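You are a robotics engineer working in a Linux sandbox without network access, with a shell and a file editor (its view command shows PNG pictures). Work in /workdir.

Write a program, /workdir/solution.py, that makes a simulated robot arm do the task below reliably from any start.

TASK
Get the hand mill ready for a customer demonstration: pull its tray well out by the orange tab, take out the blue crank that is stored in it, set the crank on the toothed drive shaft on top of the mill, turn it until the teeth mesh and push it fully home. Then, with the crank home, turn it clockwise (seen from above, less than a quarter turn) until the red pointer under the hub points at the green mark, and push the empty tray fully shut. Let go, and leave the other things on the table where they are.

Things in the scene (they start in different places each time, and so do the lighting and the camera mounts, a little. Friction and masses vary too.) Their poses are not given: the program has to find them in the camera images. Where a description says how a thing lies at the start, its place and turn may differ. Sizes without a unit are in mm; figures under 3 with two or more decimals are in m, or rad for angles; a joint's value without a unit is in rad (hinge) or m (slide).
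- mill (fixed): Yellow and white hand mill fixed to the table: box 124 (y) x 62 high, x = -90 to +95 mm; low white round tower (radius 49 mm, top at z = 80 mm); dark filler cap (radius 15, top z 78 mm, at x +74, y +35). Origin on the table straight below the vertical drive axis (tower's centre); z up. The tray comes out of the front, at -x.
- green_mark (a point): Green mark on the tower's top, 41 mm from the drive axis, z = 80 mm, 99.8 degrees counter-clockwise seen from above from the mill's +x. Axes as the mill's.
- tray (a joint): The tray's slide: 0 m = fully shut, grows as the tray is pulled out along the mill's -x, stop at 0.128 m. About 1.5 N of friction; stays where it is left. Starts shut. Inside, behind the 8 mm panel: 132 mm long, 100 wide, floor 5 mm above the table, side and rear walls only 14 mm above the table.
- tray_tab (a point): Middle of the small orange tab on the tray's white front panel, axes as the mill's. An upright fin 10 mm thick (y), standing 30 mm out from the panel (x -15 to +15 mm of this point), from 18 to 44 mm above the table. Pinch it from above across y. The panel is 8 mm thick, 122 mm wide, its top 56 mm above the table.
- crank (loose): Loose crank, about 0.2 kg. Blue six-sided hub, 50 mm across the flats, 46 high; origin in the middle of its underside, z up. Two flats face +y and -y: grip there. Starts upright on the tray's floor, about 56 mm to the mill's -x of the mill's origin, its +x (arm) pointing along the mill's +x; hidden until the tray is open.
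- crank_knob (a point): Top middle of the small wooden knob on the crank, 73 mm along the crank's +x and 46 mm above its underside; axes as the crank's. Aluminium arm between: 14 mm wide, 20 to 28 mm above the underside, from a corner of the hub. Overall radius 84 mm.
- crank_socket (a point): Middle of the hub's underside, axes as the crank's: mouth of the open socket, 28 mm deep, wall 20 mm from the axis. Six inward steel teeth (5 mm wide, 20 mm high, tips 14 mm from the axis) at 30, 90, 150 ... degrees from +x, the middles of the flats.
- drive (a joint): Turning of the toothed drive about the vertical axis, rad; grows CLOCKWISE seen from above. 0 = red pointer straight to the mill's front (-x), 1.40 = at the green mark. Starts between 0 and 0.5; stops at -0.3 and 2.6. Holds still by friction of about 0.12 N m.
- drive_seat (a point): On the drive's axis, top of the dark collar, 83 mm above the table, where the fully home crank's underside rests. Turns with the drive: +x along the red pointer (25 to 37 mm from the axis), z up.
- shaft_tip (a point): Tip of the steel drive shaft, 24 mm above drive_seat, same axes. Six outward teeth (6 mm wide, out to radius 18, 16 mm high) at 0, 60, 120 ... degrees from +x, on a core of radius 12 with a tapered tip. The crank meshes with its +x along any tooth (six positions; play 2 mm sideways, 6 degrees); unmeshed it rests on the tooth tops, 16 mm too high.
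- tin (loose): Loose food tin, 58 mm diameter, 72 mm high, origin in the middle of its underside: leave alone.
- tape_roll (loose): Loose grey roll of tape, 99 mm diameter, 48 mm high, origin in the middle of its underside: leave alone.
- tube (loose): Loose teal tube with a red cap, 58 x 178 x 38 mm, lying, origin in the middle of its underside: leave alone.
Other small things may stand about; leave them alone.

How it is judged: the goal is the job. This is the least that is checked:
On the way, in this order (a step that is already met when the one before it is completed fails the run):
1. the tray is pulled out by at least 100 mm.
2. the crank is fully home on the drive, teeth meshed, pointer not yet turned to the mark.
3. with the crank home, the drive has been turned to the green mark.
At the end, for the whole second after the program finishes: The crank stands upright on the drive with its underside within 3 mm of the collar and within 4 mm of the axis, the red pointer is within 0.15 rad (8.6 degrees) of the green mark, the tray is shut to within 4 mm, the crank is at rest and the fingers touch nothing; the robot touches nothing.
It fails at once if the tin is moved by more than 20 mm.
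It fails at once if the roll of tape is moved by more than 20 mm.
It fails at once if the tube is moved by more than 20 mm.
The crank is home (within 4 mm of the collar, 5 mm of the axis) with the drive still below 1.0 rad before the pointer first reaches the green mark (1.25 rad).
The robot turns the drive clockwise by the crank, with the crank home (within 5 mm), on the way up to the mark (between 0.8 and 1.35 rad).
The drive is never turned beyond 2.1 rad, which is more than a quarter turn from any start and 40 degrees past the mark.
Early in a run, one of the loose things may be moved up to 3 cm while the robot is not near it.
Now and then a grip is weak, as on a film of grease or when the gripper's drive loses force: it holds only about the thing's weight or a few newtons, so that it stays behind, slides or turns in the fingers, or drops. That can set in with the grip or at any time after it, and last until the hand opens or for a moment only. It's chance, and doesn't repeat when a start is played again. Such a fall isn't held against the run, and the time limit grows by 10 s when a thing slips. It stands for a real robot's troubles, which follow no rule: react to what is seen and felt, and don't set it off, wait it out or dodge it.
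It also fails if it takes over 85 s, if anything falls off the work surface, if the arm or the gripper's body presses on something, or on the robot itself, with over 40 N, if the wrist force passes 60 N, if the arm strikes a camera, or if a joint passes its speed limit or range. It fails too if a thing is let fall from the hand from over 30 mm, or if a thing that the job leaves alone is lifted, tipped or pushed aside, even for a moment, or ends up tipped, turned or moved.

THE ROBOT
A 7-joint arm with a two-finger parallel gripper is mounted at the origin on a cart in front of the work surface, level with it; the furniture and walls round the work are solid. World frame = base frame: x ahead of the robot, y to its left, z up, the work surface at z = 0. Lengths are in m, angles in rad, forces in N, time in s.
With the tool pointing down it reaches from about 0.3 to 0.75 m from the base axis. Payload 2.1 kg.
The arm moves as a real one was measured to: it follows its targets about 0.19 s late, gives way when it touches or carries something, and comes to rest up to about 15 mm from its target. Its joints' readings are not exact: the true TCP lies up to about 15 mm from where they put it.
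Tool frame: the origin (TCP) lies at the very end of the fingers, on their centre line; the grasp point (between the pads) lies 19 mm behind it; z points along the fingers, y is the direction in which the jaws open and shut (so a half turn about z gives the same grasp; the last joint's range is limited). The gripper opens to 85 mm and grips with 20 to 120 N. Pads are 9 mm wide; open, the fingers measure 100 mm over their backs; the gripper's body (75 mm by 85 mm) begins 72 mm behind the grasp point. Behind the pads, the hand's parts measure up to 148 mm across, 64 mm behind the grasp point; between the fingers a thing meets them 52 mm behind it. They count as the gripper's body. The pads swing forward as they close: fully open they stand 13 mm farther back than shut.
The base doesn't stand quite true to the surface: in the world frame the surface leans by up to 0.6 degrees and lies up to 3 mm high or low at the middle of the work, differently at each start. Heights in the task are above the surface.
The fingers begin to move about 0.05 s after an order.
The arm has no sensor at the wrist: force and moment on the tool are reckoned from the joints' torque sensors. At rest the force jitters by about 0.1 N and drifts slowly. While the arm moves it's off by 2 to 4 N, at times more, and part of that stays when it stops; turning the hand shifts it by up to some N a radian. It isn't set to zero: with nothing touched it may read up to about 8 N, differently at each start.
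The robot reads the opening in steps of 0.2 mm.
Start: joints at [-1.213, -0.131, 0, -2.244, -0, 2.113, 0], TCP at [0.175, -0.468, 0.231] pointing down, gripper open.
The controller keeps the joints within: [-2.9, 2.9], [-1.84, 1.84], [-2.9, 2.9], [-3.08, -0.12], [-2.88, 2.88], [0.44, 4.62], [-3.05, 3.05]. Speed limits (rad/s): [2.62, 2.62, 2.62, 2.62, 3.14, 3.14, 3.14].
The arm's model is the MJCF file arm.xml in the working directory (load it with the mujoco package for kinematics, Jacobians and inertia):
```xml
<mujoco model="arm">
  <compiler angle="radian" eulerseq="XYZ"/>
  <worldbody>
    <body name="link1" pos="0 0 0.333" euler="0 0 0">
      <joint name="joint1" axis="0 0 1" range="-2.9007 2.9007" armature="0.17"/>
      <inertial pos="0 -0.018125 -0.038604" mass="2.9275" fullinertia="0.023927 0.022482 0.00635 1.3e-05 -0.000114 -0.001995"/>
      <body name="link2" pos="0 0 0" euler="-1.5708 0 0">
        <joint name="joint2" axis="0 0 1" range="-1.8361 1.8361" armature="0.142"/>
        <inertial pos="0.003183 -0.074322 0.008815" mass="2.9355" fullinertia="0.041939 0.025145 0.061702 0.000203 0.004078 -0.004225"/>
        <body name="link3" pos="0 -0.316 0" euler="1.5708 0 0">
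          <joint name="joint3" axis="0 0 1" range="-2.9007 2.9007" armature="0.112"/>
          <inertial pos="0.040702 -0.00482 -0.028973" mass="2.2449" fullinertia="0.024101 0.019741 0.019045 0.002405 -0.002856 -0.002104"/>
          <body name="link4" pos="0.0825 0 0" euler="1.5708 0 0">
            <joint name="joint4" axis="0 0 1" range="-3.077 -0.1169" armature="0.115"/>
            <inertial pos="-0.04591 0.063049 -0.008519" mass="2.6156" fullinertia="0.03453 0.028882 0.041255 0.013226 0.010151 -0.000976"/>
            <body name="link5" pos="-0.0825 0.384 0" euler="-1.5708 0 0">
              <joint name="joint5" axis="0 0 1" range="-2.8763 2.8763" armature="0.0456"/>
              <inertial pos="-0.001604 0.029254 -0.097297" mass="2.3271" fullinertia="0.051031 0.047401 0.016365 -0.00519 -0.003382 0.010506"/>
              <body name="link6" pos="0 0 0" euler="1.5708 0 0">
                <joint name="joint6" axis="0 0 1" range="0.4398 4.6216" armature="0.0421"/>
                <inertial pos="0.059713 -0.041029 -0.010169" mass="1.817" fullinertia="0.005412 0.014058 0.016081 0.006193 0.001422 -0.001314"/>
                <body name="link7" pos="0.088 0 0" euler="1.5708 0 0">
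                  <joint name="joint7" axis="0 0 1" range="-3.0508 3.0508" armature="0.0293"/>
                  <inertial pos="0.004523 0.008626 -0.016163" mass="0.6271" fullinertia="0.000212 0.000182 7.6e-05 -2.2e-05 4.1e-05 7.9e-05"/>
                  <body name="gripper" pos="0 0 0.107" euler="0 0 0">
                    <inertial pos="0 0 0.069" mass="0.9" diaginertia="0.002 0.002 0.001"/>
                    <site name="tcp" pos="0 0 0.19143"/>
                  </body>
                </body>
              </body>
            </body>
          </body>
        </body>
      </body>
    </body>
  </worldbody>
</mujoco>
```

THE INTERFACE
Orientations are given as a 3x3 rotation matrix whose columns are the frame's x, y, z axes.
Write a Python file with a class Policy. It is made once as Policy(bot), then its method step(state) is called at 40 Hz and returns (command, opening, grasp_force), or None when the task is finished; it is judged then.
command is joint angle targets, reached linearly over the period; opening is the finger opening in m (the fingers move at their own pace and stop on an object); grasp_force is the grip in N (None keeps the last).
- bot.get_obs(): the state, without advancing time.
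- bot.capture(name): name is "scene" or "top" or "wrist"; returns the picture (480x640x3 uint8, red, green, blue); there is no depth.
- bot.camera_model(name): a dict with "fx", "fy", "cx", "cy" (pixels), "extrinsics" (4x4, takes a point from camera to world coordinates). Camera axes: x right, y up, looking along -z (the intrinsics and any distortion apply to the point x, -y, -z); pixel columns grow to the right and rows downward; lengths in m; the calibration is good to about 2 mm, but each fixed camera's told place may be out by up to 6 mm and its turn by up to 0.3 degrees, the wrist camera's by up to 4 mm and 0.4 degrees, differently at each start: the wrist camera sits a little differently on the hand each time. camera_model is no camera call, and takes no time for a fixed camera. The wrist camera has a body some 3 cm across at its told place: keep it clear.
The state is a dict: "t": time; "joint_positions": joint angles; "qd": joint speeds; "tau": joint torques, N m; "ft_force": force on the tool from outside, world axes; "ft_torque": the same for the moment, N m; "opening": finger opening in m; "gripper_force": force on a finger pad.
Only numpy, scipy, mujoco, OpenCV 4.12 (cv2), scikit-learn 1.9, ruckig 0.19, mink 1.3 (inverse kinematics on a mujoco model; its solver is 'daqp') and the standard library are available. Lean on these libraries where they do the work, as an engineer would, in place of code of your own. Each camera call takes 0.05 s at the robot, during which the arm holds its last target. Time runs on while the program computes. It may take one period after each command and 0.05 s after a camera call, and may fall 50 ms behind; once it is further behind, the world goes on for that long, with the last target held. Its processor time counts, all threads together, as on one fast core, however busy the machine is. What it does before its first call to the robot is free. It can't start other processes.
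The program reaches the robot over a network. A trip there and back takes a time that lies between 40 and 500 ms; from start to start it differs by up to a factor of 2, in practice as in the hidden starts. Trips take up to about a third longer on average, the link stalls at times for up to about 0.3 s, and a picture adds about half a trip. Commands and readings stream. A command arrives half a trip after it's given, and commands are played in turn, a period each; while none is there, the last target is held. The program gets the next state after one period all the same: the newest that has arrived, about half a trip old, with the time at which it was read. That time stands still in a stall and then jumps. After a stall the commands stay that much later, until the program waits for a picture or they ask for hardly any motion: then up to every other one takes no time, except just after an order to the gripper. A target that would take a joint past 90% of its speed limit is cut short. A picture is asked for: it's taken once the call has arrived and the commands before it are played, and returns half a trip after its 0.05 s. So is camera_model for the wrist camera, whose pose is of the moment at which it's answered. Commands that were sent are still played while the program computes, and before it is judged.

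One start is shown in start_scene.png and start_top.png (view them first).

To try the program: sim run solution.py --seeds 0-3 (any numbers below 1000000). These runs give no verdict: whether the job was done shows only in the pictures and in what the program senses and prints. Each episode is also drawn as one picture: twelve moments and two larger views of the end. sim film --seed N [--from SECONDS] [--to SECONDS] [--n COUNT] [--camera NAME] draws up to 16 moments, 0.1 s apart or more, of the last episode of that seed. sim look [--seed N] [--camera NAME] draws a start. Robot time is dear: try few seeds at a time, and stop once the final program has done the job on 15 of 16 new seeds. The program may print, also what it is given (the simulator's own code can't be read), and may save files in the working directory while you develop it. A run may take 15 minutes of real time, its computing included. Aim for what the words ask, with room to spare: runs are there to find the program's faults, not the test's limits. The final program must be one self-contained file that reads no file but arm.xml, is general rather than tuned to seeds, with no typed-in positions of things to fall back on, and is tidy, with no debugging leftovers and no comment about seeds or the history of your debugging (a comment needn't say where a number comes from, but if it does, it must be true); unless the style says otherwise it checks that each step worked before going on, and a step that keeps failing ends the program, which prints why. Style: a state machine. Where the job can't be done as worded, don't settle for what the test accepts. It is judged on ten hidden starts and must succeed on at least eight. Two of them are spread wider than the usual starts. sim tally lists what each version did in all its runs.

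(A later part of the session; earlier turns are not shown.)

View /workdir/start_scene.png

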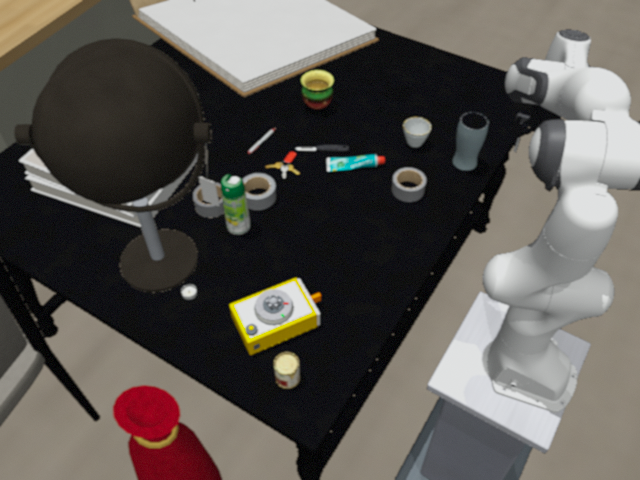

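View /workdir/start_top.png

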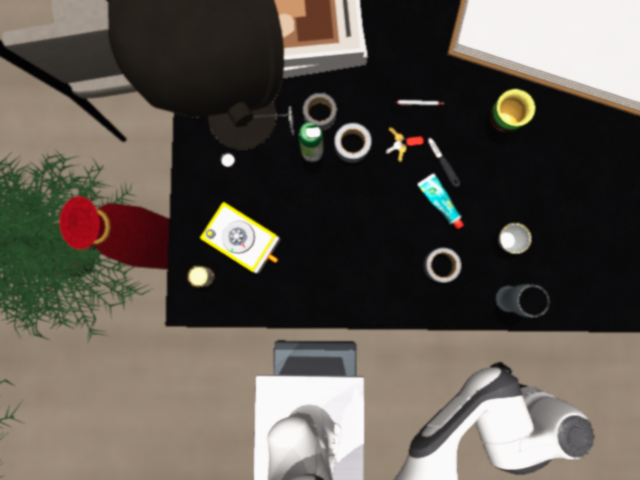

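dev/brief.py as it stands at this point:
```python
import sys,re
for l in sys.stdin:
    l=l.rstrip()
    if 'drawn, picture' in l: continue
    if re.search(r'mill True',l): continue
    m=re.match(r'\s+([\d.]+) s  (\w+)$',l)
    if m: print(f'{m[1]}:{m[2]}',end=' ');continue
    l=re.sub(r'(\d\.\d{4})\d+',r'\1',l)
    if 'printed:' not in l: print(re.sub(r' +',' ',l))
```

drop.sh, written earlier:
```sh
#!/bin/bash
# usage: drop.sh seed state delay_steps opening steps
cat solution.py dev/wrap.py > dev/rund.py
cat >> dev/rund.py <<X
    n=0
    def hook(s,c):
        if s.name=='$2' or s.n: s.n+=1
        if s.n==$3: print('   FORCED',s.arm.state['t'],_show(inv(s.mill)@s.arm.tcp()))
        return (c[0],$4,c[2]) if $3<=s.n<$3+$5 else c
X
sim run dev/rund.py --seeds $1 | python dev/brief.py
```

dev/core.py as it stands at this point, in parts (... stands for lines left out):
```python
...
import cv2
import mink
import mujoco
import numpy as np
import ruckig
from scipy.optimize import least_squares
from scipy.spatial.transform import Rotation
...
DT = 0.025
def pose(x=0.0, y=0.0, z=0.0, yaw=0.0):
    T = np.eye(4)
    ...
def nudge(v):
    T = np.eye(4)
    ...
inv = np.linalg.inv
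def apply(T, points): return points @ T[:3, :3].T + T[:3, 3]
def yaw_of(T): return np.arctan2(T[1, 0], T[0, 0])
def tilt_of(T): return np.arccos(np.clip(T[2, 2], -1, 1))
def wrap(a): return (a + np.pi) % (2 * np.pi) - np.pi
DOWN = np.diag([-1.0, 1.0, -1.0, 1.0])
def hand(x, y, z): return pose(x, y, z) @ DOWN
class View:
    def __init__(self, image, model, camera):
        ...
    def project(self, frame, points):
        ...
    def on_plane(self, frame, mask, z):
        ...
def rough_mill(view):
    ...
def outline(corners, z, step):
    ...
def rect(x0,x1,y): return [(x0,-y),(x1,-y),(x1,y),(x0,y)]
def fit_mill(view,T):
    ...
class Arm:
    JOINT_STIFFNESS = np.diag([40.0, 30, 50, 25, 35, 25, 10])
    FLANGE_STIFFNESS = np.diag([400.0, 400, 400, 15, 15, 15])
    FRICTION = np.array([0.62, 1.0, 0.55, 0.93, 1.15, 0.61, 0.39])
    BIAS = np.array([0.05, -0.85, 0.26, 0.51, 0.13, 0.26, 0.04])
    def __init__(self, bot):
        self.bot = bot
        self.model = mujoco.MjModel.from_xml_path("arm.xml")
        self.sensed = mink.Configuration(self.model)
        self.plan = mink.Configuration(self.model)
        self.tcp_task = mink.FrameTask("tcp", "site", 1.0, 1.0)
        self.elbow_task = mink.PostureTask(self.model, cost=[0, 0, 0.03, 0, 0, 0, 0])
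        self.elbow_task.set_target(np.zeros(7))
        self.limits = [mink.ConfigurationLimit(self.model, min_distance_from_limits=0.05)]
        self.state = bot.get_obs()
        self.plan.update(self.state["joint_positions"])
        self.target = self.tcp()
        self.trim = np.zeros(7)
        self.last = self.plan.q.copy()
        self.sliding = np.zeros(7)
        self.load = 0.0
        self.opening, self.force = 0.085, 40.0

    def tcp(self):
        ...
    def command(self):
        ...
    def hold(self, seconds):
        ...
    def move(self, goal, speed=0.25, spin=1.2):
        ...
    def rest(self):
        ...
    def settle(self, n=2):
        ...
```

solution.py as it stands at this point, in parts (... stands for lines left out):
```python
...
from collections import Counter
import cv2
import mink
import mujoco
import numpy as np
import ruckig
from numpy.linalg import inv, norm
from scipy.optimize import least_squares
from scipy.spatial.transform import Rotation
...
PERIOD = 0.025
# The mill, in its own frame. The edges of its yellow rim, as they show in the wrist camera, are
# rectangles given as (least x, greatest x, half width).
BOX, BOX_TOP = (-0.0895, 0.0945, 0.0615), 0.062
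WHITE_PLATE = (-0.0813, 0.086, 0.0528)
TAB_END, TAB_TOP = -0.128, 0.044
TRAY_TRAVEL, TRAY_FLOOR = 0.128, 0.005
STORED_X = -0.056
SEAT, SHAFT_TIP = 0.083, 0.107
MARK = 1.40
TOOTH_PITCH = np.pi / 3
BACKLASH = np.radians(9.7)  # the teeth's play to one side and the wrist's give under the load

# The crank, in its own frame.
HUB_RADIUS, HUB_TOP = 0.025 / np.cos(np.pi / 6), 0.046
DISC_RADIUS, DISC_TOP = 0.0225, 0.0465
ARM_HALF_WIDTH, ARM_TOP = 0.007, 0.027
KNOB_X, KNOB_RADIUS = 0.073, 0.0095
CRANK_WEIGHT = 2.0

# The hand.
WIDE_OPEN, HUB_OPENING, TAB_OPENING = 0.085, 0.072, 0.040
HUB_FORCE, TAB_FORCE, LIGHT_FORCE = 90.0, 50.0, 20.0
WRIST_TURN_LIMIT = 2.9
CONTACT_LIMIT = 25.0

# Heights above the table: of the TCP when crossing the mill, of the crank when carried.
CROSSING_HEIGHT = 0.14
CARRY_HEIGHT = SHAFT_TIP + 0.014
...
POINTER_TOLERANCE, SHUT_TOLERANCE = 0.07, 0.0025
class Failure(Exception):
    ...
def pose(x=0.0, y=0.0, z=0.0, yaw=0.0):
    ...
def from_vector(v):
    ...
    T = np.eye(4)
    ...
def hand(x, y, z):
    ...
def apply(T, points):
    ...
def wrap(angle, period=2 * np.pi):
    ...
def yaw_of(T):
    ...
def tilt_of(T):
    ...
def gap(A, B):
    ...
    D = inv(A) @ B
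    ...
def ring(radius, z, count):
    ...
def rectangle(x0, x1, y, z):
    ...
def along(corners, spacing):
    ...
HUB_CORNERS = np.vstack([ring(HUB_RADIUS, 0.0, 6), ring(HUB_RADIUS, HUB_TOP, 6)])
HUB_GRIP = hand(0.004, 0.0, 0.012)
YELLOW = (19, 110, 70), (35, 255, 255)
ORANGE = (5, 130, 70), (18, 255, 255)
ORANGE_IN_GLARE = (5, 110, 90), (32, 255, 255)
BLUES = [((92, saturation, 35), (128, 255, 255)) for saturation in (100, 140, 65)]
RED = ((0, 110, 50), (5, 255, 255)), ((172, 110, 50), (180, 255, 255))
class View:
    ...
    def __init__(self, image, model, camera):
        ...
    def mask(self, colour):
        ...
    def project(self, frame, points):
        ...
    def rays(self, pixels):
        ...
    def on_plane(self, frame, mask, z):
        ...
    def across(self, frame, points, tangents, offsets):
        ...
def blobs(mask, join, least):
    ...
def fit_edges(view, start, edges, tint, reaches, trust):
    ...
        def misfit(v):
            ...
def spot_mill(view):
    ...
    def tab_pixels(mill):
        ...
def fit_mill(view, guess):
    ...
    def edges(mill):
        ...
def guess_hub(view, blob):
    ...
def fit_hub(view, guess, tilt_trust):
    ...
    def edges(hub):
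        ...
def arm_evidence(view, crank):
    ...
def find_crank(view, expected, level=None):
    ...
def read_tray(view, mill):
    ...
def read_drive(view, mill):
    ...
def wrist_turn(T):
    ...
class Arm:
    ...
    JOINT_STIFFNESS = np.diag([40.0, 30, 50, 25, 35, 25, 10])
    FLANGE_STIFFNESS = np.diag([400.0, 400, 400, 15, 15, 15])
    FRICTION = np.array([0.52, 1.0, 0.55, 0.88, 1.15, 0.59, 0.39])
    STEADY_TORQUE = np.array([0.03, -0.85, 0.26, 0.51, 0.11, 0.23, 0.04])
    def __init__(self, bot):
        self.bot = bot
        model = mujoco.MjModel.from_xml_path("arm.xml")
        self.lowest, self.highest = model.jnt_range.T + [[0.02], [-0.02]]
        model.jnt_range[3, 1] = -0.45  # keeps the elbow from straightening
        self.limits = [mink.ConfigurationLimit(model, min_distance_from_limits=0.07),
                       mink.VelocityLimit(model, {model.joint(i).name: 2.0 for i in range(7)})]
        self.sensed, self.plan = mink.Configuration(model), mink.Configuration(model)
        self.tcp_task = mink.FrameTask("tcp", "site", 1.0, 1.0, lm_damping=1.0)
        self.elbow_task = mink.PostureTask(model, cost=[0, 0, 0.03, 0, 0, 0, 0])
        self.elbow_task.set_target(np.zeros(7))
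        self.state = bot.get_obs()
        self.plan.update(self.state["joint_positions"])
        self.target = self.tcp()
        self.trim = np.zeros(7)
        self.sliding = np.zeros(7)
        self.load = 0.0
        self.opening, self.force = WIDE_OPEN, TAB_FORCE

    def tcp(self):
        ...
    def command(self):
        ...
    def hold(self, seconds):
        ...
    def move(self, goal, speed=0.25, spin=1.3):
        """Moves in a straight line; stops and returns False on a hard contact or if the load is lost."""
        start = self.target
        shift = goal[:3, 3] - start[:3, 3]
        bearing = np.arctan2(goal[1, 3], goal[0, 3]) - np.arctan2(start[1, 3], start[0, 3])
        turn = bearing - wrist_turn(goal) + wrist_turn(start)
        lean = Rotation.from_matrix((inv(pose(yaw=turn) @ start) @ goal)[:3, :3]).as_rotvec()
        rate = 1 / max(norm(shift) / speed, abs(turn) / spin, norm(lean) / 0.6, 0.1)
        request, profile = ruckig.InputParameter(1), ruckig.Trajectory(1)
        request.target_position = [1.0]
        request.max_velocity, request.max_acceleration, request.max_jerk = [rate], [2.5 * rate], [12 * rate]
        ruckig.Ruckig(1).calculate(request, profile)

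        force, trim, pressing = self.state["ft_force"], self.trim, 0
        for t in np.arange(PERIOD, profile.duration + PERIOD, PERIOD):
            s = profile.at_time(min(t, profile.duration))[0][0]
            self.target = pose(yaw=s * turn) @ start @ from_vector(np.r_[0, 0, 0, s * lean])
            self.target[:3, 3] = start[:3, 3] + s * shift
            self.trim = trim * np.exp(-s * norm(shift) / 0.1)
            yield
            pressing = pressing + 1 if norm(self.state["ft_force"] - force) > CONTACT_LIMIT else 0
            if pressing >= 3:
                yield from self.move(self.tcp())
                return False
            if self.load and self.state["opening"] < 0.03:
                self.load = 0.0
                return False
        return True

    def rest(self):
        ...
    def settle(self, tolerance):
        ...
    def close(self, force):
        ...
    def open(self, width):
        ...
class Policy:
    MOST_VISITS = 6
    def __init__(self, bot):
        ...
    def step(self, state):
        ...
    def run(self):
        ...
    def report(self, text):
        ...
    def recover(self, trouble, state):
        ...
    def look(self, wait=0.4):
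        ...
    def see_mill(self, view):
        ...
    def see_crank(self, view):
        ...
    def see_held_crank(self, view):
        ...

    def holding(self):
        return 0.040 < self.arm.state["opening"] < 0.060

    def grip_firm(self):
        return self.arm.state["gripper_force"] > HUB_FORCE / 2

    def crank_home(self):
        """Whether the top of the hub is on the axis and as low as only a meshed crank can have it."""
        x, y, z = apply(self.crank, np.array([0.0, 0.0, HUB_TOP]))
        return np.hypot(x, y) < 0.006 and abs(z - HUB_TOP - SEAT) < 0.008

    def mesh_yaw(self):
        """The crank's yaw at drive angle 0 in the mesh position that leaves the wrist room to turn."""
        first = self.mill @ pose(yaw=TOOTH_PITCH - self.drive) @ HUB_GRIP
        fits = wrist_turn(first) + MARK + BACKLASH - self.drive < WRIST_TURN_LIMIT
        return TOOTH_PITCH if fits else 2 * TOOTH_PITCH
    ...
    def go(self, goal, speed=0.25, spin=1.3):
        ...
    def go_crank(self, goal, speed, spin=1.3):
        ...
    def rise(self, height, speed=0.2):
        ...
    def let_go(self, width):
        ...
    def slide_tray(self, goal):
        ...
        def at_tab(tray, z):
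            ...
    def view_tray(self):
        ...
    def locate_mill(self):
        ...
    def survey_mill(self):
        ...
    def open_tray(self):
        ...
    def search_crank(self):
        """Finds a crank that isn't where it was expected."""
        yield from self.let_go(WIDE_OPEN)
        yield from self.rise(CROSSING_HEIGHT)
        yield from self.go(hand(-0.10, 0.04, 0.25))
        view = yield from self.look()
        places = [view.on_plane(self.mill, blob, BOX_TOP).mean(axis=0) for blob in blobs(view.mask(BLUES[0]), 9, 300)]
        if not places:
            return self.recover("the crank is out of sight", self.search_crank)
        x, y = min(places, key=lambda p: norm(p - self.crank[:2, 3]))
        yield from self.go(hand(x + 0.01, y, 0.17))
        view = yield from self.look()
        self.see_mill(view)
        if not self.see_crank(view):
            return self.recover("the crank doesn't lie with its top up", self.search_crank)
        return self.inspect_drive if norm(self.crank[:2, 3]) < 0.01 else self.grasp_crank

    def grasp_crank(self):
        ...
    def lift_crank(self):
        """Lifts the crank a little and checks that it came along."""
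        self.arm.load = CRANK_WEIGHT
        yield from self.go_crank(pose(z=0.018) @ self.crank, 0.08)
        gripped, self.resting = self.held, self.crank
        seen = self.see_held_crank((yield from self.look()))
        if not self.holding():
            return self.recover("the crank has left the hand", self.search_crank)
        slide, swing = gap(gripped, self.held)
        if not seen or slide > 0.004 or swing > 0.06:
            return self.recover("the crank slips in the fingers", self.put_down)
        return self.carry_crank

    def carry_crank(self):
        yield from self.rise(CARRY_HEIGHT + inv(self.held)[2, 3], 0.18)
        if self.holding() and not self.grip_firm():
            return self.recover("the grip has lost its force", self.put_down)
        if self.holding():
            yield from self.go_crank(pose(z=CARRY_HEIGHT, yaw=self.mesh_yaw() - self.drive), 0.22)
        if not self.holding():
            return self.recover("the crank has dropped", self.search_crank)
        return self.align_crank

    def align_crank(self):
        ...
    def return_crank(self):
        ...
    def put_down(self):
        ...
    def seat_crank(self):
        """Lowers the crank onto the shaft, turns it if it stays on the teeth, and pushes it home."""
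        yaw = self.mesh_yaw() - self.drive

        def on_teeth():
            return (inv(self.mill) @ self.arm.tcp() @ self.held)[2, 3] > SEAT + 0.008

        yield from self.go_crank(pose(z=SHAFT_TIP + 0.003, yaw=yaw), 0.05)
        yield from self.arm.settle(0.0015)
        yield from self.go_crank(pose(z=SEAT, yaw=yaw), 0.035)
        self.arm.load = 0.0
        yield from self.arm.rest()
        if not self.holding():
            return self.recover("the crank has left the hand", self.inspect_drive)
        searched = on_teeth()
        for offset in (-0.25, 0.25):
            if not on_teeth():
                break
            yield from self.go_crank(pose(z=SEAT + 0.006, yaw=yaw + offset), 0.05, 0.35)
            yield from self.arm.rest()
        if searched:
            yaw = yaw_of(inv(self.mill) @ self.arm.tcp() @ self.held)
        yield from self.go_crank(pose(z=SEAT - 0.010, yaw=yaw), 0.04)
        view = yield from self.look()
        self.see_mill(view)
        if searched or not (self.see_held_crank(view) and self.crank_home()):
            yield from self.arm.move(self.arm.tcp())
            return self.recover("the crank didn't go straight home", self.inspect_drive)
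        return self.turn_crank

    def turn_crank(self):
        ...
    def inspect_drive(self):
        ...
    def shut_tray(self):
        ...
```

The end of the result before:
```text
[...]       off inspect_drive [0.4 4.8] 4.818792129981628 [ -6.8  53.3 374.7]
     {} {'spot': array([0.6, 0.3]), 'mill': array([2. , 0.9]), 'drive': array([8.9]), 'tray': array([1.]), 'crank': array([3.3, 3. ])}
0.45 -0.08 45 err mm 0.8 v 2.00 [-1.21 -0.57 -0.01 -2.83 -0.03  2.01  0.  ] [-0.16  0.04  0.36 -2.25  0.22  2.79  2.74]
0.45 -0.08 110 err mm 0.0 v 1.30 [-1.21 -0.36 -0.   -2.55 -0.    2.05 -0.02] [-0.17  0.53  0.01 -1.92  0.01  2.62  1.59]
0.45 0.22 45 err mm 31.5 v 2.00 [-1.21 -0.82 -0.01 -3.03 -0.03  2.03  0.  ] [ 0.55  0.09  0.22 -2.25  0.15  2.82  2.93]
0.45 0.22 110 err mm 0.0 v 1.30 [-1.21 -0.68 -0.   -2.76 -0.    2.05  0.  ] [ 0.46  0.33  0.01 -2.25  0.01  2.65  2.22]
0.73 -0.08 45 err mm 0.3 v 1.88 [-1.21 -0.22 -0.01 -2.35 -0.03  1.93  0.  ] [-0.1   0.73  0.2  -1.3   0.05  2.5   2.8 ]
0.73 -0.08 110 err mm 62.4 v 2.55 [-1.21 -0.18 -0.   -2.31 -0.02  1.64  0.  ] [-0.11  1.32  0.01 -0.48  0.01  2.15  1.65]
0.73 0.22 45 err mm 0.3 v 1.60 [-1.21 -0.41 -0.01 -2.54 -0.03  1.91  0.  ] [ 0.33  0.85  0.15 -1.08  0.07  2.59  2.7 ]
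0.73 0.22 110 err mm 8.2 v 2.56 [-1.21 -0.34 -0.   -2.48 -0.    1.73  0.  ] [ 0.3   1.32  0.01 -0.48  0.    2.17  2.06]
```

```bash
cd /workdir; python - <<'E'
s=open('solution.py').read()
def rep(a,b):
    global s
    assert s.count(a)==1,a
    s=s.replace(a,b)
rep("min_distance_from_limits=0.07","min_distance_from_limits=0.05")
rep("name: 2.0 for","name: 2.2 for")
rep('''        turn = bearing - wrist_turn(goal) + wrist_turn(start)
''','''        twist = wrist_turn(goal) - wrist_turn(start)
        turn = bearing - twist
''')
rep("abs(turn) / spin, norm","abs(turn) / spin, abs(twist) / 1.8, norm")
rep("hand(x + 0.01, y, 0.17)","hand(x + 0.025, y, 0.19)")
rep("SEAT, SHAFT_TIP = 0.083, 0.107","SEAT, TOOTH_TOPS, SHAFT_TIP = 0.083, 0.099, 0.107")
rep('''    def crank_home(self):
        """Whether the top of the hub is on the axis and as low as only a meshed crank can have it."""
        x, y, z = apply(self.crank, np.array([0.0, 0.0, HUB_TOP]))
        return np.hypot(x, y) < 0.006 and abs(z - HUB_TOP - SEAT) < 0.008
''','''    def crank_on_axis(self, height):
        """Whether the top of the hub is where a crank standing on the axis at this height has it."""
        x, y, z = apply(self.crank, np.array([0.0, 0.0, HUB_TOP]))
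        return np.hypot(x, y) < 0.006 and abs(z - HUB_TOP - height) < (TOOTH_TOPS - SEAT) / 2

    def crank_home(self):
        return self.crank_on_axis(SEAT)
''')
rep("[2, 3] > SEAT + 0.008","[2, 3] > (SEAT + TOOTH_TOPS) / 2")
rep('''        if searched or not (self.see_held_crank(view) and self.crank_home()):
            yield from self.arm.move(self.arm.tcp())
            return self.recover("the crank didn't go straight home", self.inspect_drive)
        return self.turn_crank
''','''        seen = self.see_held_crank(view)
        if seen and self.crank_home() and not searched:
            return self.turn_crank
        yield from self.arm.move(self.arm.tcp())
        if seen and not self.crank_home() and not self.crank_on_axis(TOOTH_TOPS):
            return self.recover("the socket has missed the shaft", self.carry_crank)
        return self.recover("the crank didn't go straight home", self.inspect_drive)
''')
rep('''        self.arm.load = CRANK_WEIGHT
        yield from self.go_crank(pose(z=0.018) @ self.crank, 0.08)
        gripped, self.resting = self.held, self.crank
''','''        gripped, self.resting = self.held, self.crank
        self.arm.load = CRANK_WEIGHT
        x, y, z = apply(self.crank, np.array([KNOB_X, 0.0, HUB_TOP]))
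        under_box = x + KNOB_RADIUS + 0.005 - BOX[0]
        if 0 < under_box < 0.03 and abs(y) < BOX[2] and z < BOX_TOP:
            self.resting = pose(-under_box) @ self.crank
            yield from self.go_crank(pose(z=0.002) @ self.resting, 0.05)
        yield from self.go_crank(pose(z=0.018) @ self.resting, 0.08)
''')
rep('''    def carry_crank(self):
''','''    def carry_crank(self):
        self.arm.load = CRANK_WEIGHT
''')
open('solution.py','w').write(s)
E
cat solution.py dev/wrap.py > dev/rund.py; cat >> dev/rund.py <<'E'
    first=True
    def align_crank(s):
        global HUB_GRIP
        if s.first:
            s.first=False
            yield
            return s.return_crank
        return (yield from super().align_crank())
    def grasp_crank(s):
        global HUB_GRIP
        g=HUB_GRIP
        if not s.first: HUB_GRIP=g@pose(z=-.019)@from_vector([0,0,0,0,.3,0])@pose(z=.019)
        r=yield from super().grasp_crank()
        HUB_GRIP=g
        return r
E
sim run dev/rund.py --seeds 13 | python dev/brief.py; dev/drop.sh 14 carry_crank 88 0.056 8
```

```text
seed 13: ran (61.47 s, 0.21 s of it while the program computed)
 peaks (forces smoothed over 0.04 s; joint_speed as a share of its limit): {'wrist_N': 11.82, 'joint_speed': 0.52}
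0.1:locate_mill 0.1:survey_mill  id 642_259 trip 0.0667
3.6:open_tray  crank True [-187.2 5. 6.5] [-0. 0. -3.5] hand [ -17.7 5.7 -134.7] [-0.1 0.1 -3.7] F [-0.5 4.1 2.7] g 0 85.0
13.6:grasp_crank  crank True [-185.3 4.1 6.3] [-0.5 0.3 -3.4] hand [ -1.4 -2.1 -12.5] [-0.5 0.3 0.1] F [0.2 5.2 2.2] g 94 47.1
17.2:lift_crank  crank True [-185.3 4.8 24.5] [-0.3 0.3 -3.4] hand [ -1.3 -2.1 -12.6] [-0.5 0.2 0.1] F [-0.1 4.7 -2. ] g 93 47.1
18.8:carry_crank 21.4:align_crank 21.4:return_crank 23.6:put_down  crank True [-180.6 -1.2 6.3] [-0. 0. -0.1] hand [ -4.3 0.3 -59.8] [-0.1 0. -0. ] F [-0.2 4.6 2. ] g 0 72.0
28.6:grasp_crank  crank True [-179.6 -2.2 7.2] [-0.4 0.9 0.1] hand [ 6.4 -2.2 -11. ] [ -0.5 -16.2 0.1] F [0.8 5.1 3.6] g 94 47.2
32.3:lift_crank  crank True [-179.6 -2.6 25.2] [-0.4 0.5 0.2] hand [ 6.5 -2.2 -11.1] [ -0.5 -16.5 0.2] F [ 1.3 4.9 -1.6] g 93 47.2
33.9:carry_crank 36.5:align_crank  crank True [ 0.2 2.2 118.5] [ 0.5 0.5 32.6] hand [ 6.5 -2.3 -10.9] [ -0.6 -16.3 0.1] F [-0.6 4.3 -2.7] g 93 47.2
37.1:seat_crank  crank True [-0.1 -0.2 84.3] [-0.1 0.3 32.9] hand [ 6.3 -2.2 -11.1] [ -0.5 -16.1 0.2] F [-2.7 5.6 5.5] g 94 47.2
41.8:turn_crank 45.0:inspect_drive  crank True [ 0. 0. 83.] [ 0. 0. -29.2] hand [ 78.6 -64.1 -114.3] [ -0.7 1.3 -29.5] F [-0.4 3.2 1.4] g 0 85.0 drive 1.3995 tray 0.1257
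47.9:shut_tray 57.9:inspect_drive  crank True [ 0. 0. 83.] [ 0. 0. -28.9] hand [ 77.2 -68.8 -116.4] [ -0.4 -0.2 -29.2] F [-0.1 4.8 0.9] g 0 85.0 drive 1.4015 tray -0.0005
 60.0 s done: pointer at 1.40 rad, tray -0.6 mm out
1 run
seed 14: ran (46.68 s, 0.82 s of it while the program computed)
 peaks (forces smoothed over 0.04 s; joint_speed as a share of its limit): {'wrist_N': 7.46, 'joint_speed': 0.34}
0.1:locate_mill 0.1:survey_mill  id 646_-21 trip 0.0833
3.2:open_tray  crank True [-185.4 1. 9.3] [0. 0. 1.4] hand [ -15.5 3.6 -131.7] [-0.1 -0. 1.5] F [0.9 2.4 0.2] g 0 85.0
13.3:grasp_crank  crank True [-184.8 0.5 7.4] [0. 0.8 1.5] hand [ -3.9 -0.5 -14.8] [0.2 0.6 0.1] F [0.8 0.3 2. ] g 94 47.1
17.0:lift_crank  crank True [-185. 0.4 24.8] [0. 0.8 1.4] hand [ -4. -0.5 -14.9] [ 0.2 0.6 -0. ] F [ 0.5 -0.1 -3.5] g 94 46.9
18.5:carry_crank  FORCED 20.7167 [-108. -4.7 132.5] [-30.2 177.2 -0.2]
21.2:align_crank  crank False [-185. 0.4 24.8] [0. 0.8 1.4] hand [-131.9 137.3 -110. ] [ 1.1 1.7 -45.5] F [ 2.2 0.7 -0.1] g 0 0.0
 21.9 s the crank has dropped
21.9:search_crank  crank False [-185. 0.4 24.8] [0. 0.8 1.4] hand [ -77.2 37.5 -164.7] [-0.1 1. 1. ] F [ 0.8 -0.1 -0.6] g 0 85.0
 27.0 s the crank doesn't lie with its top up
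27.0:search_crank  crank False [-185. 0.4 24.8] [0. 0.8 1.4] hand [ -77.9 36.2 -164.7] [-0.2 0.8 1.4] F [ 0.7 0.8 -0.6] g 0 85.0
 30.6 s the crank doesn't lie with its top up
30.6:search_crank  crank False [-185. 0.4 24.8] [0. 0.8 1.4] hand [ -77.5 36.7 -164.9] [-0.1 0.8 1.4] F [-0.2 0.3 -0.2] g 0 85.0
 34.2 s the crank doesn't lie with its top up
34.2:search_crank  crank False [-185. 0.4 24.8] [0. 0.8 1.4] hand [ -77.3 36.6 -165. ] [-0.1 0.8 1.4] F [ 1.3 0.2 -0.4] g 0 85.0
 37.9 s the crank doesn't lie with its top up
37.9:search_crank  crank False [-185. 0.4 24.8] [0. 0.8 1.4] hand [ -77.2 36.6 -165. ] [-0.1 0.8 1.4] F [ 1.6 1.9 -1.5] g 0 85.0
 41.5 s the crank doesn't lie with its top up
41.5:search_crank  crank False [-185. 0.4 24.8] [0. 0.8 1.4] hand [ -77.2 36.8 -165.1] [-0.1 0.7 1.4] F [ 0.8 2. -0.9] g 0 85.0
 45.2 s the crank doesn't lie with its top up
 45.2 s giving up: search_crank keeps failing (last trouble: the crank doesn't lie with its top up)
1 run
```

```bash
cd /workdir; python - <<'E'
import pickle,numpy as np,cv2,glob
pics=pickle.load(open('data/r_646_-21.pkl','rb'))[1]
cv2.imwrite('m.png',np.hstack([p[1][...,::-1] for p in pics if p[0]=='search_crank'][:2]))
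# natural losses of pad force in all logs
for f in sorted(glob.glob('data/r_*')):
    log=pickle.load(open(f,'rb'))[0];g=np.array([l[0]['gripper_force'] for l in log]);c=np.array([l[1][1] for l in log]);F=np.array([l[1][2] for l in log]);t=[l[0]['t'] for l in log]
    ev=[(round(t[i],1),log[i][5],round(g[i-3]),round(g[i+1])) for i in range(40,len(g)-3) if g[i-3]>30 and g[i]<.6*g[i-3]<=g[i-1] and c[i-25:i].max()==0 and F[i]>25]
    if ev: print(f,ev)
E
```

View /workdir/m.png

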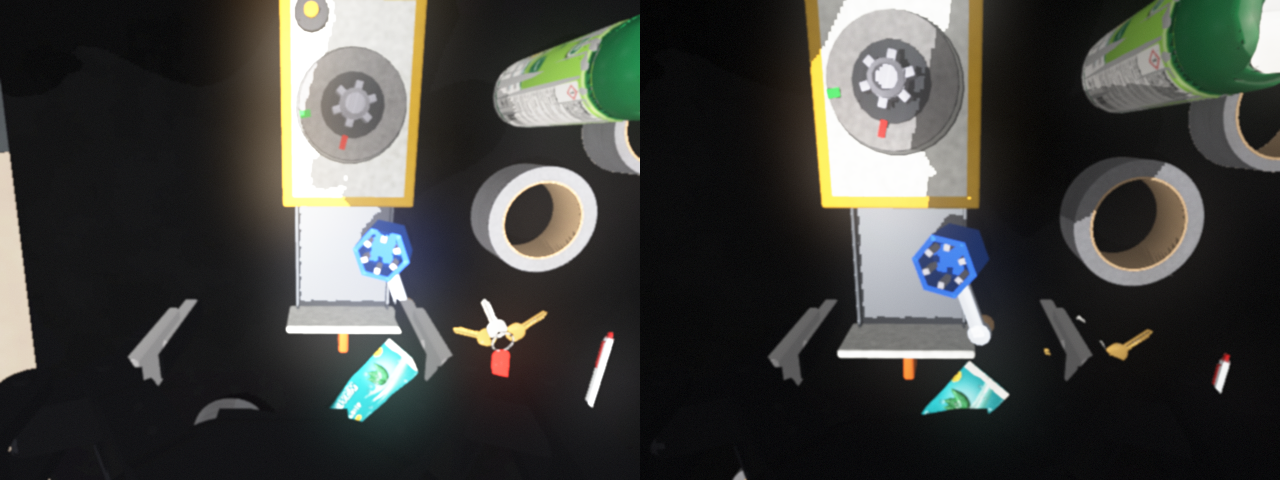

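```bash
cd /workdir; python - <<'E'
s=open('solution.py').read()
def rep(a,b):
    global s
    assert s.count(a)==1,a
    s=s.replace(a,b)
rep("0.085, 0.072, 0.040","0.085, 0.072, 0.034")
rep("inv(self.held)[2, 3], 0.18)","inv(self.held)[2, 3], 0.25)")
rep("self.mesh_yaw() - self.drive), 0.22)","self.mesh_yaw() - self.drive), 0.32, 1.8)")
open('solution.py','w').write(s)
E
sed -n '/^# -* motion/,$p' solution.py; awk 'length>120' solution.py
```

```text
# ------------------------------------------------------------------------------------ motion

def wrist_turn(T):
    """About where the last joint stands when the tool points down at this pose."""
    return wrap(np.arctan2(T[1, 3], T[0, 3]) - yaw_of(T))


class Arm:
    """Moves a target pose for the TCP and turns it into joint commands.

    The arm acts as springs on the joints and on the flange, with dry friction in the joints.
    The commands are offset by the stretch that these springs need to overcome the friction.
    """

    JOINT_STIFFNESS = np.diag([40.0, 30, 50, 25, 35, 25, 10])
    FLANGE_STIFFNESS = np.diag([400.0, 400, 400, 15, 15, 15])
    FRICTION = np.array([0.52, 1.0, 0.55, 0.88, 1.15, 0.59, 0.39])
    STEADY_TORQUE = np.array([0.03, -0.85, 0.26, 0.51, 0.11, 0.23, 0.04])

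    def __init__(self, bot):
        self.bot = bot
        model = mujoco.MjModel.from_xml_path("arm.xml")
        self.lowest, self.highest = model.jnt_range.T + [[0.02], [-0.02]]
        model.jnt_range[3, 1] = -0.45  # keeps the elbow from straightening
        self.limits = [mink.ConfigurationLimit(model, min_distance_from_limits=0.05),
                       mink.VelocityLimit(model, {model.joint(i).name: 2.2 for i in range(7)})]
        self.sensed, self.plan = mink.Configuration(model), mink.Configuration(model)
        self.tcp_task = mink.FrameTask("tcp", "site", 1.0, 1.0, lm_damping=1.0)
        self.elbow_task = mink.PostureTask(model, cost=[0, 0, 0.03, 0, 0, 0, 0])
        self.elbow_task.set_target(np.zeros(7))
        self.state = bot.get_obs()
        self.plan.update(self.state["joint_positions"])
        self.target = self.tcp()
        self.trim = np.zeros(7)
        self.sliding = np.zeros(7)
        self.load = 0.0
        self.opening, self.force = WIDE_OPEN, TAB_FORCE

    def tcp(self):
        self.sensed.update(self.state["joint_positions"])
        return self.sensed.get_transform_frame_to_world("tcp", "site").as_matrix()

    def command(self):
        before = self.plan.q.copy()
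        self.tcp_task.set_target(mink.SE3.from_matrix(self.target))
        for _ in range(2):
            speeds = mink.solve_ik(self.plan, [self.tcp_task, self.elbow_task], PERIOD / 2, "daqp",
                                   damping=1e-6, limits=self.limits)
            self.plan.integrate_inplace(speeds, PERIOD / 2)
        self.sliding = np.clip(self.sliding + np.clip((self.plan.q - before) / 0.001, -0.5, 0.5), -1, 1)
        J = self.plan.get_frame_jacobian("gripper", "body")
        stiffness = self.JOINT_STIFFNESS + J.T @ self.FLANGE_STIFFNESS @ J
        lift = self.load * self.target[2, :3] @ J[:3]
        torque = self.STEADY_TORQUE + self.FRICTION * self.sliding + lift
        q = self.plan.q + self.trim + np.linalg.solve(stiffness, torque)
        return np.clip(q, self.lowest, self.highest), self.opening, self.force

    def hold(self, seconds):
        for _ in range(round(seconds / PERIOD)):
            yield

    def move(self, goal, speed=0.25, spin=1.3):
        """Moves in a straight line; stops and returns False on a hard contact or if the load is lost."""
        start = self.target
        shift = goal[:3, 3] - start[:3, 3]
        bearing = np.arctan2(goal[1, 3], goal[0, 3]) - np.arctan2(start[1, 3], start[0, 3])
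        twist = wrist_turn(goal) - wrist_turn(start)
        turn = bearing - twist
        lean = Rotation.from_matrix((inv(pose(yaw=turn) @ start) @ goal)[:3, :3]).as_rotvec()
        rate = 1 / max(norm(shift) / speed, abs(turn) / spin, abs(twist) / 1.8, norm(lean) / 0.6, 0.1)
        request, profile = ruckig.InputParameter(1), ruckig.Trajectory(1)
        request.target_position = [1.0]
        request.max_velocity, request.max_acceleration, request.max_jerk = [rate], [2.5 * rate], [12 * rate]
        ruckig.Ruckig(1).calculate(request, profile)

        force, trim, pressing = self.state["ft_force"], self.trim, 0
        for t in np.arange(PERIOD, profile.duration + PERIOD, PERIOD):
            s = profile.at_time(min(t, profile.duration))[0][0]
            self.target = pose(yaw=s * turn) @ start @ from_vector(np.r_[0, 0, 0, s * lean])
            self.target[:3, 3] = start[:3, 3] + s * shift
            self.trim = trim * np.exp(-s * norm(shift) / 0.1)
            yield
            pressing = pressing + 1 if norm(self.state["ft_force"] - force) > CONTACT_LIMIT else 0
            if pressing >= 3:
                yield from self.move(self.tcp())
                return False
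            if self.load and self.state["opening"] < 0.03:
                self.load = 0.0
                return False
        return True

    def rest(self):
        """Waits until the commands given so far are played and the arm stands still."""
        yield from self.hold(0.35)
        self.bot.camera_model("wrist")  # answered only after the commands before it
        self.state = self.bot.get_obs()
        for _ in range(20):
            if np.abs(self.state["qd"]).max() < 0.015:
                break
            yield

    def settle(self, tolerance):
        """In free space, takes out what friction has left between the TCP and its target."""
        yield from self.rest()
        for _ in range(2):
            distance, angle = gap(self.tcp(), self.target)
            if distance < tolerance and angle < 0.015:
                break
            error = self.plan.q - self.state["joint_positions"]
            self.trim = self.trim + np.clip(error, -0.02, 0.02) * (error * self.sliding > 0)
            self.sliding = np.clip(error / 0.001, -1, 1)
            yield from self.rest()

    def close(self, force):
        """Closes the fingers and returns the opening at which they stop."""
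        self.opening, self.force = 0.0, force
        for _ in range(60):
            yield
            if self.state["gripper_force"] > force / 2 or self.state["opening"] < 0.002:
                break
        yield from self.hold(0.2)
        return self.state["opening"]

    def open(self, width):
        self.opening, self.load = width, 0.0
        for _ in range(60):
            yield
            if self.state["opening"] > width - 0.004:
                break


# ----------------------------------------------------------------------------------- the job

class Policy:
    MOST_VISITS = 6

    def __init__(self, bot):
        self.bot = bot
        self.arm = Arm(bot)
        self.wrist_model = bot.camera_model("wrist")
        self.mount = inv(self.arm.tcp()) @ self.wrist_model["extrinsics"]
        self.mill = None      # pose in the world
        self.crank = None     # pose in the mill's frame
        self.resting = None   # where to put the crank down, in the mill's frame
        self.held = None      # the crank's pose in the tool's frame
        self.tray = 0.0
        self.drive = 0.0
        self.trouble = "none"
        self.machine = self.run()

    def step(self, state):
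        self.arm.state = state
        try:
            next(self.machine)
        except StopIteration:
            return None
        return self.arm.command()

    def run(self):
        state, visits = self.locate_mill, Counter()
        try:
            while state is not None:
                visits[state.__name__] += 1
                if visits[state.__name__] > self.MOST_VISITS:
                    raise Failure(f"{state.__name__} keeps failing (last trouble: {self.trouble})")
                self.report(state.__name__)
                state = yield from state()
            self.report(f"done: pointer at {self.drive:.2f} rad, tray {self.tray * 1000:.1f} mm out")
        except Failure as reason:
            self.report(f"giving up: {reason}")

    def report(self, text):
        print(f"{self.arm.state['t']:5.1f} s  {text}")

    def recover(self, trouble, state):
        self.trouble = trouble
        self.report(f"  {trouble}")
        return state

    # Looking.

    def look(self, wait=0.4):
        """Takes a wrist picture once the arm is still."""
        yield from self.arm.hold(wait)
        image = self.bot.capture("wrist")
        self.arm.state = self.bot.get_obs()
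        return View(image, self.wrist_model, self.arm.tcp() @ self.mount)

    def see_mill(self, view):
        mill = fit_mill(view, self.mill)
        if mill is not None:
            self.mill = mill
        return mill is not None

    def see_crank(self, view):
        crank = find_crank(view, self.mill @ self.crank, self.mill)
        if crank is not None:
            self.crank = inv(self.mill) @ crank
            if self.crank_home():
                self.crank = pose(z=SEAT, yaw=yaw_of(self.crank))
        return crank is not None

    def see_held_crank(self, view):
        tcp = self.arm.tcp()
        crank = find_crank(view, tcp @ self.held) if self.holding() else None
        if crank is not None:
            self.crank, self.held = inv(self.mill) @ crank, inv(tcp) @ crank
        return crank is not None

    def holding(self):
        return 0.040 < self.arm.state["opening"] < 0.060

    def grip_firm(self):
        return self.arm.state["gripper_force"] > HUB_FORCE / 2

    def crank_on_axis(self, height):
        """Whether the top of the hub is where a crank standing on the axis at this height has it."""
        x, y, z = apply(self.crank, np.array([0.0, 0.0, HUB_TOP]))
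        return np.hypot(x, y) < 0.006 and abs(z - HUB_TOP - height) < (TOOTH_TOPS - SEAT) / 2

    def crank_home(self):
        return self.crank_on_axis(SEAT)

    def mesh_yaw(self):
        """The crank's yaw at drive angle 0 in the mesh position that leaves the wrist room to turn."""
        first = self.mill @ pose(yaw=TOOTH_PITCH - self.drive) @ HUB_GRIP
        fits = wrist_turn(first) + MARK + BACKLASH - self.drive < WRIST_TURN_LIMIT
        return TOOTH_PITCH if fits else 2 * TOOTH_PITCH

    # Moving, with poses in the mill's frame.

    def go(self, goal, speed=0.25, spin=1.3):
        return (yield from self.arm.move(self.mill @ goal, speed, spin))

    def go_crank(self, goal, speed, spin=1.3):
        return (yield from self.go(goal @ inv(self.held), speed, spin))

    def rise(self, height, speed=0.2):
        here = inv(self.mill) @ self.arm.target
        if here[2, 3] < height - 0.002:
            yield from self.go(pose(z=height - here[2, 3]) @ here, speed)

    def let_go(self, width):
        """Opens the hand and lifts it clear of the crank."""
        yield from self.arm.open(width)
        yield from self.rise(min(self.crank[2, 3] + HUB_TOP + 0.012, CROSSING_HEIGHT + 0.02))

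    def slide_tray(self, goal):
        """Pinches the tab, slides the tray, lets go and rises."""
        def at_tab(tray, z):
            return hand(TAB_END + 0.012 - tray, 0.0, z)

        self.arm.opening = TAB_OPENING
        yield from self.go(at_tab(self.tray, 0.075))
        yield from self.go(at_tab(self.tray, 0.025), 0.08)
        yield from self.arm.settle(0.004)
        if 0.004 < (yield from self.arm.close(TAB_FORCE)) < 0.016:
            yield from self.go(at_tab(goal, 0.025), 0.1)
            yield from self.arm.rest()
            yield from self.arm.move(self.arm.tcp())
        yield from self.arm.open(TAB_OPENING)
        yield from self.rise(CROSSING_HEIGHT)

    def view_tray(self):
        """Looks down on the tray from where its tab shows at any travel, and measures it."""
        self.arm.opening = WIDE_OPEN
        yield from self.go(hand(-0.17, 0.0, CROSSING_HEIGHT))
        view = yield from self.look()
        self.see_mill(view)
        tray = read_tray(view, self.mill)
        if tray is None:
            raise Failure("the tray's tab doesn't show")
        self.tray = tray
        return view

    # The states.

    def locate_mill(self):
        model = self.bot.camera_model("top")
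        yield
        self.mill = spot_mill(View(self.bot.capture("top"), model, model["extrinsics"]))
        if self.mill is None:
            return self.recover("the top camera doesn't show the mill", self.locate_mill)
        return self.survey_mill

    def survey_mill(self):
        yield from self.go(hand(-0.052, 0.04, 0.205), 0.4)
        view = yield from self.look()
        rough = spot_mill(view)
        if rough is not None and norm(rough[:3, 3] - self.mill[:3, 3]) < 0.05:
            self.mill = rough
        if not self.see_mill(view):
            return self.recover("the wrist camera doesn't show the mill", self.survey_mill)
        drive, tray = read_drive(view, self.mill), read_tray(view, self.mill)
        if drive is None or tray is None:
            return self.recover("the pointer or the tab doesn't show", self.survey_mill)
        self.drive, self.tray = drive, tray
        self.crank = pose(STORED_X - TRAY_TRAVEL, 0.0, TRAY_FLOOR)
        return self.open_tray

    def open_tray(self):
        yield from self.slide_tray(TRAY_TRAVEL + 0.007)
        view = yield from self.view_tray()
        if self.tray < TRAY_TRAVEL - 0.005:
            return self.recover(f"the tray is only {self.tray * 1000:.0f} mm out", self.open_tray)
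        if not self.see_crank(view):
            return self.recover("the crank doesn't show in the tray", self.search_crank)
        return self.grasp_crank

    def search_crank(self):
        """Finds a crank that isn't where it was expected."""
        yield from self.let_go(WIDE_OPEN)
        yield from self.rise(CROSSING_HEIGHT)
        yield from self.go(hand(-0.10, 0.04, 0.25))
        view = yield from self.look()
        places = [view.on_plane(self.mill, blob, BOX_TOP).mean(axis=0) for blob in blobs(view.mask(BLUES[0]), 9, 300)]
        if not places:
            return self.recover("the crank is out of sight", self.search_crank)
        x, y = min(places, key=lambda p: norm(p - self.crank[:2, 3]))
        yield from self.go(hand(x + 0.025, y, 0.19))
        view = yield from self.look()
        self.see_mill(view)
        if not self.see_crank(view):
            return self.recover("the crank doesn't lie with its top up", self.search_crank)
        return self.inspect_drive if norm(self.crank[:2, 3]) < 0.01 else self.grasp_crank

    def grasp_crank(self):
        if tilt_of(self.crank) > 0.7:
            raise Failure("the crank has fallen over, and the hand can't set it upright")
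        grip = self.crank @ HUB_GRIP
        above = pose(z=0.045) @ self.crank @ pose(z=0.01) @ HUB_GRIP
        self.arm.opening = HUB_OPENING
        if gap(self.arm.target, self.mill @ above)[1] > 0.5:
            height = (inv(self.mill) @ self.arm.target)[2, 3]
            yield from self.go(pose(z=max(0.0, min(height, CROSSING_HEIGHT) - above[2, 3])) @ above)
        yield from self.go(above)
        yield from self.go(grip, 0.08)
        yield from self.arm.settle(0.003)
        if gap(self.arm.tcp(), self.mill @ grip)[0] > 0.008:
            return self.recover("the fingers don't get down beside the hub", self.search_crank)
        yield from self.arm.close(HUB_FORCE)
        self.held = inv(self.arm.tcp()) @ self.mill @ self.crank
        if not self.see_held_crank((yield from self.look(0.0))):
            return self.recover("the fingers missed the hub", self.search_crank)
        if not self.grip_firm():
            yield from self.arm.open(HUB_OPENING)
            return self.recover("the grip has lost its force", self.grasp_crank)
        in_good_mesh = abs(wrap(yaw_of(self.crank) + self.drive - self.mesh_yaw())) < TOOTH_PITCH / 2
        return self.turn_crank if self.crank_home() and in_good_mesh else self.lift_crank

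    def lift_crank(self):
        """Lifts the crank a little and checks that it came along."""
        gripped, self.resting = self.held, self.crank
        self.arm.load = CRANK_WEIGHT
        x, y, z = apply(self.crank, np.array([KNOB_X, 0.0, HUB_TOP]))
        under_box = x + KNOB_RADIUS + 0.005 - BOX[0]
        if 0 < under_box < 0.03 and abs(y) < BOX[2] and z < BOX_TOP:
            self.resting = pose(-under_box) @ self.crank
            yield from self.go_crank(pose(z=0.002) @ self.resting, 0.05)
        yield from self.go_crank(pose(z=0.018) @ self.resting, 0.08)
        seen = self.see_held_crank((yield from self.look()))
        if not self.holding():
            return self.recover("the crank has left the hand", self.search_crank)
        slide, swing = gap(gripped, self.held)
        if not seen or slide > 0.004 or swing > 0.06:
            return self.recover("the crank slips in the fingers", self.put_down)
        return self.carry_crank

    def carry_crank(self):
        self.arm.load = CRANK_WEIGHT
        yield from self.rise(CARRY_HEIGHT + inv(self.held)[2, 3], 0.25)
        if self.holding() and not self.grip_firm():
            return self.recover("the grip has lost its force", self.put_down)
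        if self.holding():
            yield from self.go_crank(pose(z=CARRY_HEIGHT, yaw=self.mesh_yaw() - self.drive), 0.32, 1.8)
        if not self.holding():
            return self.recover("the crank has dropped", self.search_crank)
        return self.align_crank

    def align_crank(self):
        """Brings the socket over the shaft, with its teeth over the shaft's gaps."""
        over_shaft = pose(z=CARRY_HEIGHT, yaw=self.mesh_yaw() - self.drive)
        for _ in range(3):
            view = yield from self.look()
            self.see_mill(view)
            if not self.see_held_crank(view) or tilt_of(self.held) > 0.6:
                break
            distance, angle = gap(over_shaft, self.crank)
            if distance < 0.01 and angle < 0.06:
                return self.seat_crank
            yield from self.go_crank(over_shaft, 0.1)
        if not self.holding():
            return self.recover("the crank has dropped", self.search_crank)
        return self.recover("the crank hangs askew in the fingers", self.return_crank)

    def return_crank(self):
        """Takes the crank back over the tray, high enough for a hanging arm to clear the shaft."""
        height = SHAFT_TIP + 0.07
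        self.resting = pose(STORED_X - self.tray + 0.005, 0.0, TRAY_FLOOR)
        yield from self.rise(height)
        if self.holding():
            yield from self.go(hand(self.resting[0, 3], 0.0, height))
        if not self.holding():
            return self.recover("the crank has dropped", self.search_crank)
        return self.put_down

    def put_down(self):
        """Sets the crank down and looks at it again, to grip it afresh."""
        self.crank = self.resting
        self.arm.force = LIGHT_FORCE
        yield from self.go(self.crank @ HUB_GRIP, 0.08)
        yield from self.arm.rest()
        if not self.holding():
            return self.recover("the crank has dropped", self.search_crank)
        yield from self.let_go(HUB_OPENING)
        view = yield from self.look()
        if not self.see_crank(view):
            return self.recover("the crank isn't where it was put", self.search_crank)
        return self.grasp_crank

    def seat_crank(self):
        """Lowers the crank onto the shaft, turns it if it stays on the teeth, and pushes it home."""
        yaw = self.mesh_yaw() - self.drive

        def on_teeth():
            return (inv(self.mill) @ self.arm.tcp() @ self.held)[2, 3] > (SEAT + TOOTH_TOPS) / 2

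        yield from self.go_crank(pose(z=SHAFT_TIP + 0.003, yaw=yaw), 0.05)
        yield from self.arm.settle(0.0015)
        yield from self.go_crank(pose(z=SEAT, yaw=yaw), 0.035)
        self.arm.load = 0.0
        yield from self.arm.rest()
        if not self.holding():
            return self.recover("the crank has left the hand", self.inspect_drive)
        searched = on_teeth()
        for offset in (-0.25, 0.25):
            if not on_teeth():
                break
            yield from self.go_crank(pose(z=SEAT + 0.006, yaw=yaw + offset), 0.05, 0.35)
            yield from self.arm.rest()
        if searched:
            yaw = yaw_of(inv(self.mill) @ self.arm.tcp() @ self.held)
        yield from self.go_crank(pose(z=SEAT - 0.010, yaw=yaw), 0.04)
        view = yield from self.look()
        self.see_mill(view)
        seen = self.see_held_crank(view)
        if seen and self.crank_home() and not searched:
            return self.turn_crank
        yield from self.arm.move(self.arm.tcp())
        if seen and not self.crank_home() and not self.crank_on_axis(TOOTH_TOPS):
            return self.recover("the socket has missed the shaft", self.carry_crank)
        return self.recover("the crank didn't go straight home", self.inspect_drive)

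    def turn_crank(self):
        """Turns the crank, pressed lightly home, so that the pointer comes to the mark."""
        turn = self.drive - MARK
        if abs(turn) < POINTER_TOLERANCE:
            return self.inspect_drive
        slack = wrap(yaw_of(self.crank) + self.drive, TOOTH_PITCH)
        turn += np.sign(turn) * BACKLASH - slack
        centre = pose(*self.crank[:3, 3])
        grip = inv(centre) @ inv(self.mill) @ self.arm.tcp()
        yield from self.go(centre @ pose(z=-0.004, yaw=turn) @ grip, spin=0.8)
        yield from self.arm.rest()
        yield from self.arm.move(self.arm.tcp())
        self.crank, self.drive = self.crank @ pose(yaw=turn), MARK
        return self.inspect_drive

    def inspect_drive(self):
        """Lets go and looks at the crank, the pointer and the tray, to see what is left to do."""
        yield from self.let_go(HUB_OPENING)
        yield from self.rise(CROSSING_HEIGHT)
        self.arm.opening = WIDE_OPEN
        x, y = np.array([-0.03 * np.cos(self.drive), 0.055 * np.sin(self.drive)]) + self.mount[:2, 3] * (1, -1)
        yield from self.go(hand(x, y, 0.20))
        view = yield from self.look()
        if not self.see_mill(view):
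            return self.recover("the mill doesn't show", self.inspect_drive)
        if not self.see_crank(view):
            return self.recover("the crank isn't on the drive", self.search_crank)
        drive, tray = read_drive(view, self.mill), read_tray(view, self.mill)
        self.drive = self.drive if drive is None else drive
        if not self.crank_home():
            return self.recover("the crank isn't home", self.grasp_crank)
        if drive is None:
            return self.recover("the pointer doesn't show", self.inspect_drive)
        if abs(drive - MARK) > POINTER_TOLERANCE:
            return self.recover(f"the pointer is at {drive:.2f} rad", self.grasp_crank)
        if tray is None or tray > SHUT_TOLERANCE:
            return self.shut_tray
        self.tray = tray
        return None

    def shut_tray(self):
        yield from self.view_tray()
        yield from self.slide_tray(-0.007)
        return self.inspect_drive
```

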